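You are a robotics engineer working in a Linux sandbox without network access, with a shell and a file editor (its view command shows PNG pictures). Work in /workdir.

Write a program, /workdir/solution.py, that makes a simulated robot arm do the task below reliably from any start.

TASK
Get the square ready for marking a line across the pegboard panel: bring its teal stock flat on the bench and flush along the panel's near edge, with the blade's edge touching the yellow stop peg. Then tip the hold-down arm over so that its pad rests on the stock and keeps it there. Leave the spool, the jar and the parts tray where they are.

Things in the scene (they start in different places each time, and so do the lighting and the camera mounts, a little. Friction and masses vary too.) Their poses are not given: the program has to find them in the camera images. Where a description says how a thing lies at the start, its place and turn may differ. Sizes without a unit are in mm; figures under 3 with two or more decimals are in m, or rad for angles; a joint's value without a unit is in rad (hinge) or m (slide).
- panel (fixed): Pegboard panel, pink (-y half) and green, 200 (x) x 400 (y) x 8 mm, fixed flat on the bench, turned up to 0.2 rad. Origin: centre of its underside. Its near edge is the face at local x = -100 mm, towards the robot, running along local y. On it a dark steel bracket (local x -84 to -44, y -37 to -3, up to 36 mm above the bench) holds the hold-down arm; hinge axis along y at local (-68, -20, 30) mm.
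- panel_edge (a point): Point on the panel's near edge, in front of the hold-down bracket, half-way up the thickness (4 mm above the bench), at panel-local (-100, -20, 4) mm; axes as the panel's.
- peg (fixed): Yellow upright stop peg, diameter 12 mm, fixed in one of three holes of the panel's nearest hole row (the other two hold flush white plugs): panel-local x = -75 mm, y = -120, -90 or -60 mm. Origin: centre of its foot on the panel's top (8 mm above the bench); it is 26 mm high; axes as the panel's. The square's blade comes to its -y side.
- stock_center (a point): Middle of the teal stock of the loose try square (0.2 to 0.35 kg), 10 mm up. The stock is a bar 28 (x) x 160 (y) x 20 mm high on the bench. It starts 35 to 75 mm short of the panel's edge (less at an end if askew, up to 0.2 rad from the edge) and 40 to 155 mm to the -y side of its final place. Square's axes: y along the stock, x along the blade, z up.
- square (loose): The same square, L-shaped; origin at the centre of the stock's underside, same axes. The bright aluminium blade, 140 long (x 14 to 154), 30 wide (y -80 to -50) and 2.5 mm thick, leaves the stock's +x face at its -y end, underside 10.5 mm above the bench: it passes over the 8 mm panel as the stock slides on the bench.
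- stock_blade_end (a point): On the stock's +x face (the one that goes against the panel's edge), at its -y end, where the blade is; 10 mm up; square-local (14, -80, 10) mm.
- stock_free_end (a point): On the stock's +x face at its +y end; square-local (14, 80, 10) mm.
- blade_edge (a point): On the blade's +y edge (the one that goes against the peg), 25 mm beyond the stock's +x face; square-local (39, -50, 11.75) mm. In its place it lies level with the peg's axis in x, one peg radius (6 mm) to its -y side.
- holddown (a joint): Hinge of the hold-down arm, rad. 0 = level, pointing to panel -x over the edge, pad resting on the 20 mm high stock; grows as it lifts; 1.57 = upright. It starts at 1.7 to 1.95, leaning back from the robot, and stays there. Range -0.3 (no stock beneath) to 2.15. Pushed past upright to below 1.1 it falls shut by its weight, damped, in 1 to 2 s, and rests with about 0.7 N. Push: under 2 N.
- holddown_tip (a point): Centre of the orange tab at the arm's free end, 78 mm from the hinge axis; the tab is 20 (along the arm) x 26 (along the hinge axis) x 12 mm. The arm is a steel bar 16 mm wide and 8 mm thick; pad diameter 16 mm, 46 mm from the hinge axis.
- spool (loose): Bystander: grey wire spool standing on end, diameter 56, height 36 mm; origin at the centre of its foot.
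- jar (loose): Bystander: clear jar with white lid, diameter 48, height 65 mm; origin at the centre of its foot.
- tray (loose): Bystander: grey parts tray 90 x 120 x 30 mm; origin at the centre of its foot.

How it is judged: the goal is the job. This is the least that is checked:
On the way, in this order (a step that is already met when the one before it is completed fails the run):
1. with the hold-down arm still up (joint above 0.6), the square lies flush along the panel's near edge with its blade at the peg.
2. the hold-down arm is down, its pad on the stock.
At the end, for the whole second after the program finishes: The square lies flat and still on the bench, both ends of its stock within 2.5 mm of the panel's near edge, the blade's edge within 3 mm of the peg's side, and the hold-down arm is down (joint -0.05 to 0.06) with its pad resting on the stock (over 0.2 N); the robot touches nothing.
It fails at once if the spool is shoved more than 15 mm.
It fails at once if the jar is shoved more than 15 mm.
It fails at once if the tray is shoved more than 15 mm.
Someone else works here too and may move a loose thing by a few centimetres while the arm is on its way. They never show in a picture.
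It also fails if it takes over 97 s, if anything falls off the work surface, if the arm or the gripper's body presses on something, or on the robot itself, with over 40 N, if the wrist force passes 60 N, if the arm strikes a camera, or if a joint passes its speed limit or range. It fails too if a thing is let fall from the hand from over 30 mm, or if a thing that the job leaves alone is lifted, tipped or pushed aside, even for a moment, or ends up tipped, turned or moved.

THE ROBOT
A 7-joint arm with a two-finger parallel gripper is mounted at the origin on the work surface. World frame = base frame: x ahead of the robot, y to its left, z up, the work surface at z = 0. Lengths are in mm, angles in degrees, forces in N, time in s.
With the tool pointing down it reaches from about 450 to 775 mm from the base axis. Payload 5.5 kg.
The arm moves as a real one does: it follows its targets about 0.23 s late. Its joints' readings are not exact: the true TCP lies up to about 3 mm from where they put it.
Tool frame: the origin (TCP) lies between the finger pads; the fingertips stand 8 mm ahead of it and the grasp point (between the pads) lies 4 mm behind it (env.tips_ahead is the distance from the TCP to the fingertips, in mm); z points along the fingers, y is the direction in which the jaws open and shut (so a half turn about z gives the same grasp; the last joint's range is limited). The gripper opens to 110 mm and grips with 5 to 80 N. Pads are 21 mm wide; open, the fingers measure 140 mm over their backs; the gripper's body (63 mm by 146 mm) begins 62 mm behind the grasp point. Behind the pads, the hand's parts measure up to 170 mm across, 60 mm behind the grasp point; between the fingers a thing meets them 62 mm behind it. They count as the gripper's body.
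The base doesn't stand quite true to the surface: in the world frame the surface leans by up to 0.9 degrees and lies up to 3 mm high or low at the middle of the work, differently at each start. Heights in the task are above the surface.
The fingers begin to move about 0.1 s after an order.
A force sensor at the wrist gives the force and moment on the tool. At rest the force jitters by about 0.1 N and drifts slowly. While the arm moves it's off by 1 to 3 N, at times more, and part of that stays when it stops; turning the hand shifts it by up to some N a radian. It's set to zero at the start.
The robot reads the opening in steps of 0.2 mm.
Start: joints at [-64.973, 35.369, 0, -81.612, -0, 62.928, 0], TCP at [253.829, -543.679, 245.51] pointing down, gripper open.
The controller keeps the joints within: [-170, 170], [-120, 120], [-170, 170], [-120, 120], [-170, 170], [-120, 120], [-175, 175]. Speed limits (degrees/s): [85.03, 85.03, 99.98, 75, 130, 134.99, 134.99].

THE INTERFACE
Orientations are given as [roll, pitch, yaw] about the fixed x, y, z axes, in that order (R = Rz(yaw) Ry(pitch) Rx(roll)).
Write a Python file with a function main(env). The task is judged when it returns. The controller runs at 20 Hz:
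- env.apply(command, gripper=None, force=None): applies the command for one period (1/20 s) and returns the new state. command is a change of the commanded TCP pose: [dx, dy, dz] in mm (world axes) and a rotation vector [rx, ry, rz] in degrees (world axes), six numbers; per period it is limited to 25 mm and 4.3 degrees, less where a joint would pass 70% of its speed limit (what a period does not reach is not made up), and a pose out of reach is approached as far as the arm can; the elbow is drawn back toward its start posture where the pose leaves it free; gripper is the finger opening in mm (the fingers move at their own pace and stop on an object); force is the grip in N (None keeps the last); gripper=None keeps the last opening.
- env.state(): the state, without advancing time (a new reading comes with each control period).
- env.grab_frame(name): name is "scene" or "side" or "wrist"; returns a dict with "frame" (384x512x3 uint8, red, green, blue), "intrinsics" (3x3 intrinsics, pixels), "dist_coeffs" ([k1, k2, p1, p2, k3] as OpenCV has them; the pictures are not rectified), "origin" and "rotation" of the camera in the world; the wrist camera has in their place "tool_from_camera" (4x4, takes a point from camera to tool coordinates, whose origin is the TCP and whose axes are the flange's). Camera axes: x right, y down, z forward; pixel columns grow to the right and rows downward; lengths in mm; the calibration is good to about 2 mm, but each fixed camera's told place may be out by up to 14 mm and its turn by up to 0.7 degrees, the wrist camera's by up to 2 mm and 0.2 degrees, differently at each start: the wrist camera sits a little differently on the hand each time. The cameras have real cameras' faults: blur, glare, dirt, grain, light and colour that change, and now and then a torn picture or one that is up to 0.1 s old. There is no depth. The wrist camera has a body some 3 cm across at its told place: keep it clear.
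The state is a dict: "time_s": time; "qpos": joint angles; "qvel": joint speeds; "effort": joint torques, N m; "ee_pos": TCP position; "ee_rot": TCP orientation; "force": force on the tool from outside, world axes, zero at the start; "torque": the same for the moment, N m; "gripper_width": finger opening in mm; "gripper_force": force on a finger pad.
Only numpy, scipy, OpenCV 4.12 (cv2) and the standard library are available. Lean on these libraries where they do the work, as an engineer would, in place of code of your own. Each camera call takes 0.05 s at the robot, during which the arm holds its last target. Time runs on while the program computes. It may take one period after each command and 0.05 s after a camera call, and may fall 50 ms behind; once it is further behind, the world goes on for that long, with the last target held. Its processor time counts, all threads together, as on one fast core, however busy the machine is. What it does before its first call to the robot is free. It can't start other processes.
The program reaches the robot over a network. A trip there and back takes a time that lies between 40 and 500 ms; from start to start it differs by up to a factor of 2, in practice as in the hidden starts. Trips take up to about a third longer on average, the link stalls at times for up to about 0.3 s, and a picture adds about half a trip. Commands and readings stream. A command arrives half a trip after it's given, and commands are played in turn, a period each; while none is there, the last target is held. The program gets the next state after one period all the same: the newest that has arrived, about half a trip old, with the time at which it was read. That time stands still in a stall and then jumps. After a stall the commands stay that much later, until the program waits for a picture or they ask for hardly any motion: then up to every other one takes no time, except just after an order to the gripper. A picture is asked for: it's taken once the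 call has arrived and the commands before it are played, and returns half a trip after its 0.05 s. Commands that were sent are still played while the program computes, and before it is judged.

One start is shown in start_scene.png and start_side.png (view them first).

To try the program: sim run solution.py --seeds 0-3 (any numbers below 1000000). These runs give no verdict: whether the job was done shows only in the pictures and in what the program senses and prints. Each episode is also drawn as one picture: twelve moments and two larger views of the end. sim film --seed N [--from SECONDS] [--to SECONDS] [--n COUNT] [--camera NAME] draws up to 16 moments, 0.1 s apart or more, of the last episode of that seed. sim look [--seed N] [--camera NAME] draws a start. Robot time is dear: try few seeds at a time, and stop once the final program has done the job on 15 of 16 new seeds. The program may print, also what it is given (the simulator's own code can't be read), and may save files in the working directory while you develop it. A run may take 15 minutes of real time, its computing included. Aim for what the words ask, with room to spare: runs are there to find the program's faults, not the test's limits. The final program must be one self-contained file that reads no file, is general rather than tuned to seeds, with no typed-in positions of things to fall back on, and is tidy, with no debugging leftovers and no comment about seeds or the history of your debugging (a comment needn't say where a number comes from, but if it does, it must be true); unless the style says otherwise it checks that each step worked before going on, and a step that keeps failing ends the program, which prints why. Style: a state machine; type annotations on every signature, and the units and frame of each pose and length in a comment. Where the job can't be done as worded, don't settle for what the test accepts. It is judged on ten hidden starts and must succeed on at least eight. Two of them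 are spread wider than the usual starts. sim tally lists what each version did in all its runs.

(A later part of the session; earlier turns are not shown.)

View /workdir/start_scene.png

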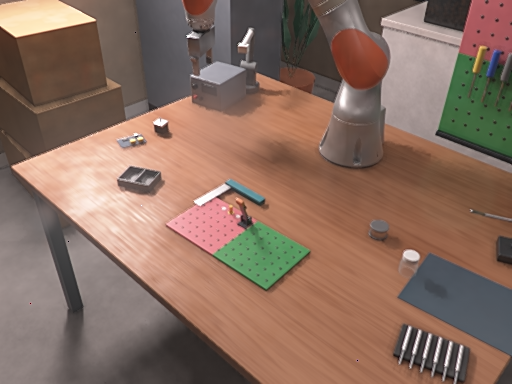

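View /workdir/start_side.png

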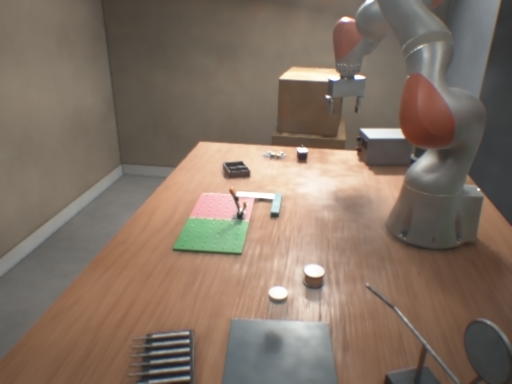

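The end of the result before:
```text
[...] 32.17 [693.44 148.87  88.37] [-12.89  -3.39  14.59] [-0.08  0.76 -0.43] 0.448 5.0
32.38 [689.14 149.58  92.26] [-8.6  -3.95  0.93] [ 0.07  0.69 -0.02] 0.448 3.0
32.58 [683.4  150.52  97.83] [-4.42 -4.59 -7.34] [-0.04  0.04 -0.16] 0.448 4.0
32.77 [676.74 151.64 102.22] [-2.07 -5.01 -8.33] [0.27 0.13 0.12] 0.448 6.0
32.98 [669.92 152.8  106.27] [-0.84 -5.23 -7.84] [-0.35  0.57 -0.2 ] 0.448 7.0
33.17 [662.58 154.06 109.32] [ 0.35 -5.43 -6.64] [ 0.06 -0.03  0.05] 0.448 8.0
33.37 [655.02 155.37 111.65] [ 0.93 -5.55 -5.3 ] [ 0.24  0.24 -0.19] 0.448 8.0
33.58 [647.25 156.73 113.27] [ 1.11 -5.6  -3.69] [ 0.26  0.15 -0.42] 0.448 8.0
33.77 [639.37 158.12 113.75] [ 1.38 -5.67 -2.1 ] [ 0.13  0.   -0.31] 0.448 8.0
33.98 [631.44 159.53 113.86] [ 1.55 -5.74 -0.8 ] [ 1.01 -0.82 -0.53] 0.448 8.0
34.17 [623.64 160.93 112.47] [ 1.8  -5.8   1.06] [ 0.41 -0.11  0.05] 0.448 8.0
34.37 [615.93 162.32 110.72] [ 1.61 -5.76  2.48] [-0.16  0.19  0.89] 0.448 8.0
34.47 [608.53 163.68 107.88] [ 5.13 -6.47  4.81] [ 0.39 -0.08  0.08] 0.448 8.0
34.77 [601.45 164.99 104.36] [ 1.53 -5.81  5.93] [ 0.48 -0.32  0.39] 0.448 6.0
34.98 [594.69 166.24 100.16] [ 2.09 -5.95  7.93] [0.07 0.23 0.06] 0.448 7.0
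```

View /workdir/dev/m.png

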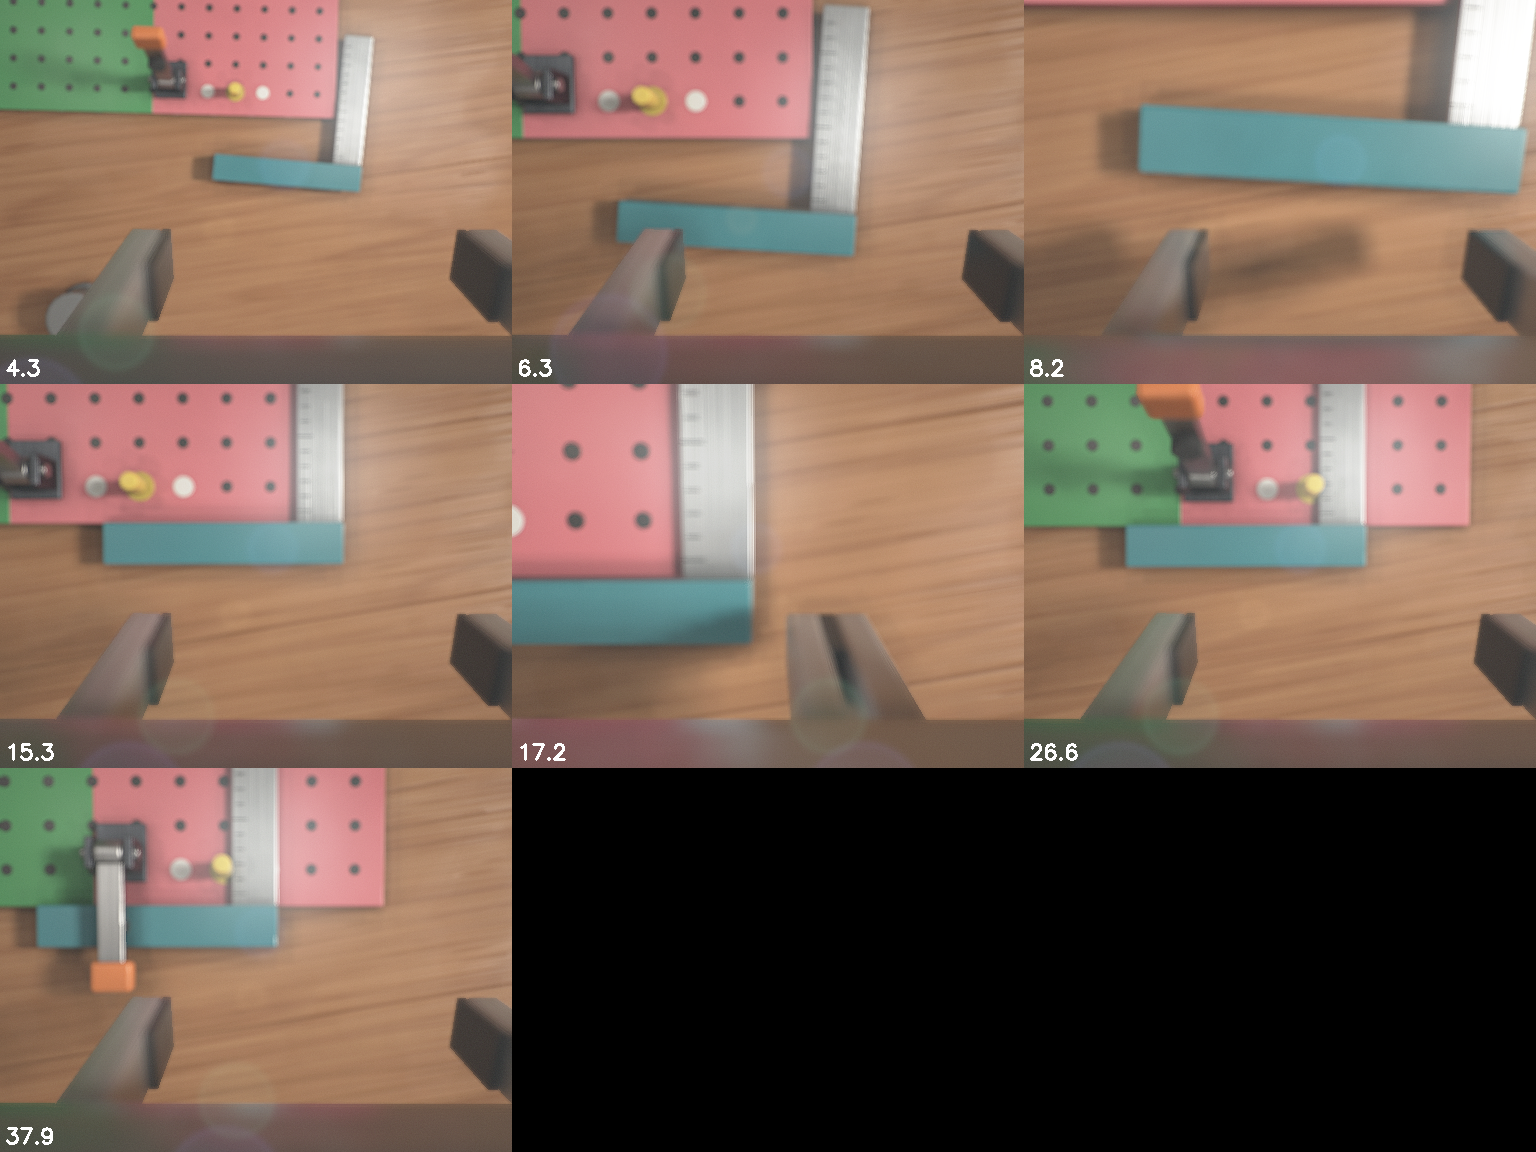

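```bash
cd /workdir; mkdir -p dev/looks; for s in $(seq 10 39); do p=$(sim look --seed $s --camera scene | awk '{print $2}'); mv $p dev/looks/scene_$s.png; done; for s in $(seq 10 21); do p=$(sim look --seed $s --camera side | awk '{print $2}'); mv $p dev/looks/side_$s.png; done
python3 - <<'E'
import cv2,numpy as np,glob
ims=[cv2.imread(f)[110:330,90:440] for f in sorted(glob.glob('dev/looks/scene*'))]
cv2.imwrite('dev/m.png',np.vstack([np.hstack(ims[i:i+5]) for i in range(0,30,5)]))
ims=[cv2.imread(f)[120:320,100:400] for f in sorted(glob.glob('dev/looks/side*'))]
cv2.imwrite('dev/m2.png',np.vstack([np.hstack(ims[i:i+4]) for i in range(0,12,4)]))
E
sim tally
```

View /workdir/dev/m.png

View /workdir/dev/m2.png

```text
version 1, dev/probe.py: 1 runs, on seeds 1; peak wrist force 0 N, highest fall 0 mm, largest shift of a thing to be left alone 0 mm
version 2, dev/probe2.py: 4 runs, on seeds 1-4; peak wrist force 1 N, highest fall 0 mm, largest shift of a thing to be left alone 0 mm
version 3, dev/run.py: 1 runs, on seeds 2; peak wrist force 13 N, highest fall 0 mm, largest shift of a thing to be left alone 0 mm
The program as it stands hasn't run.
```

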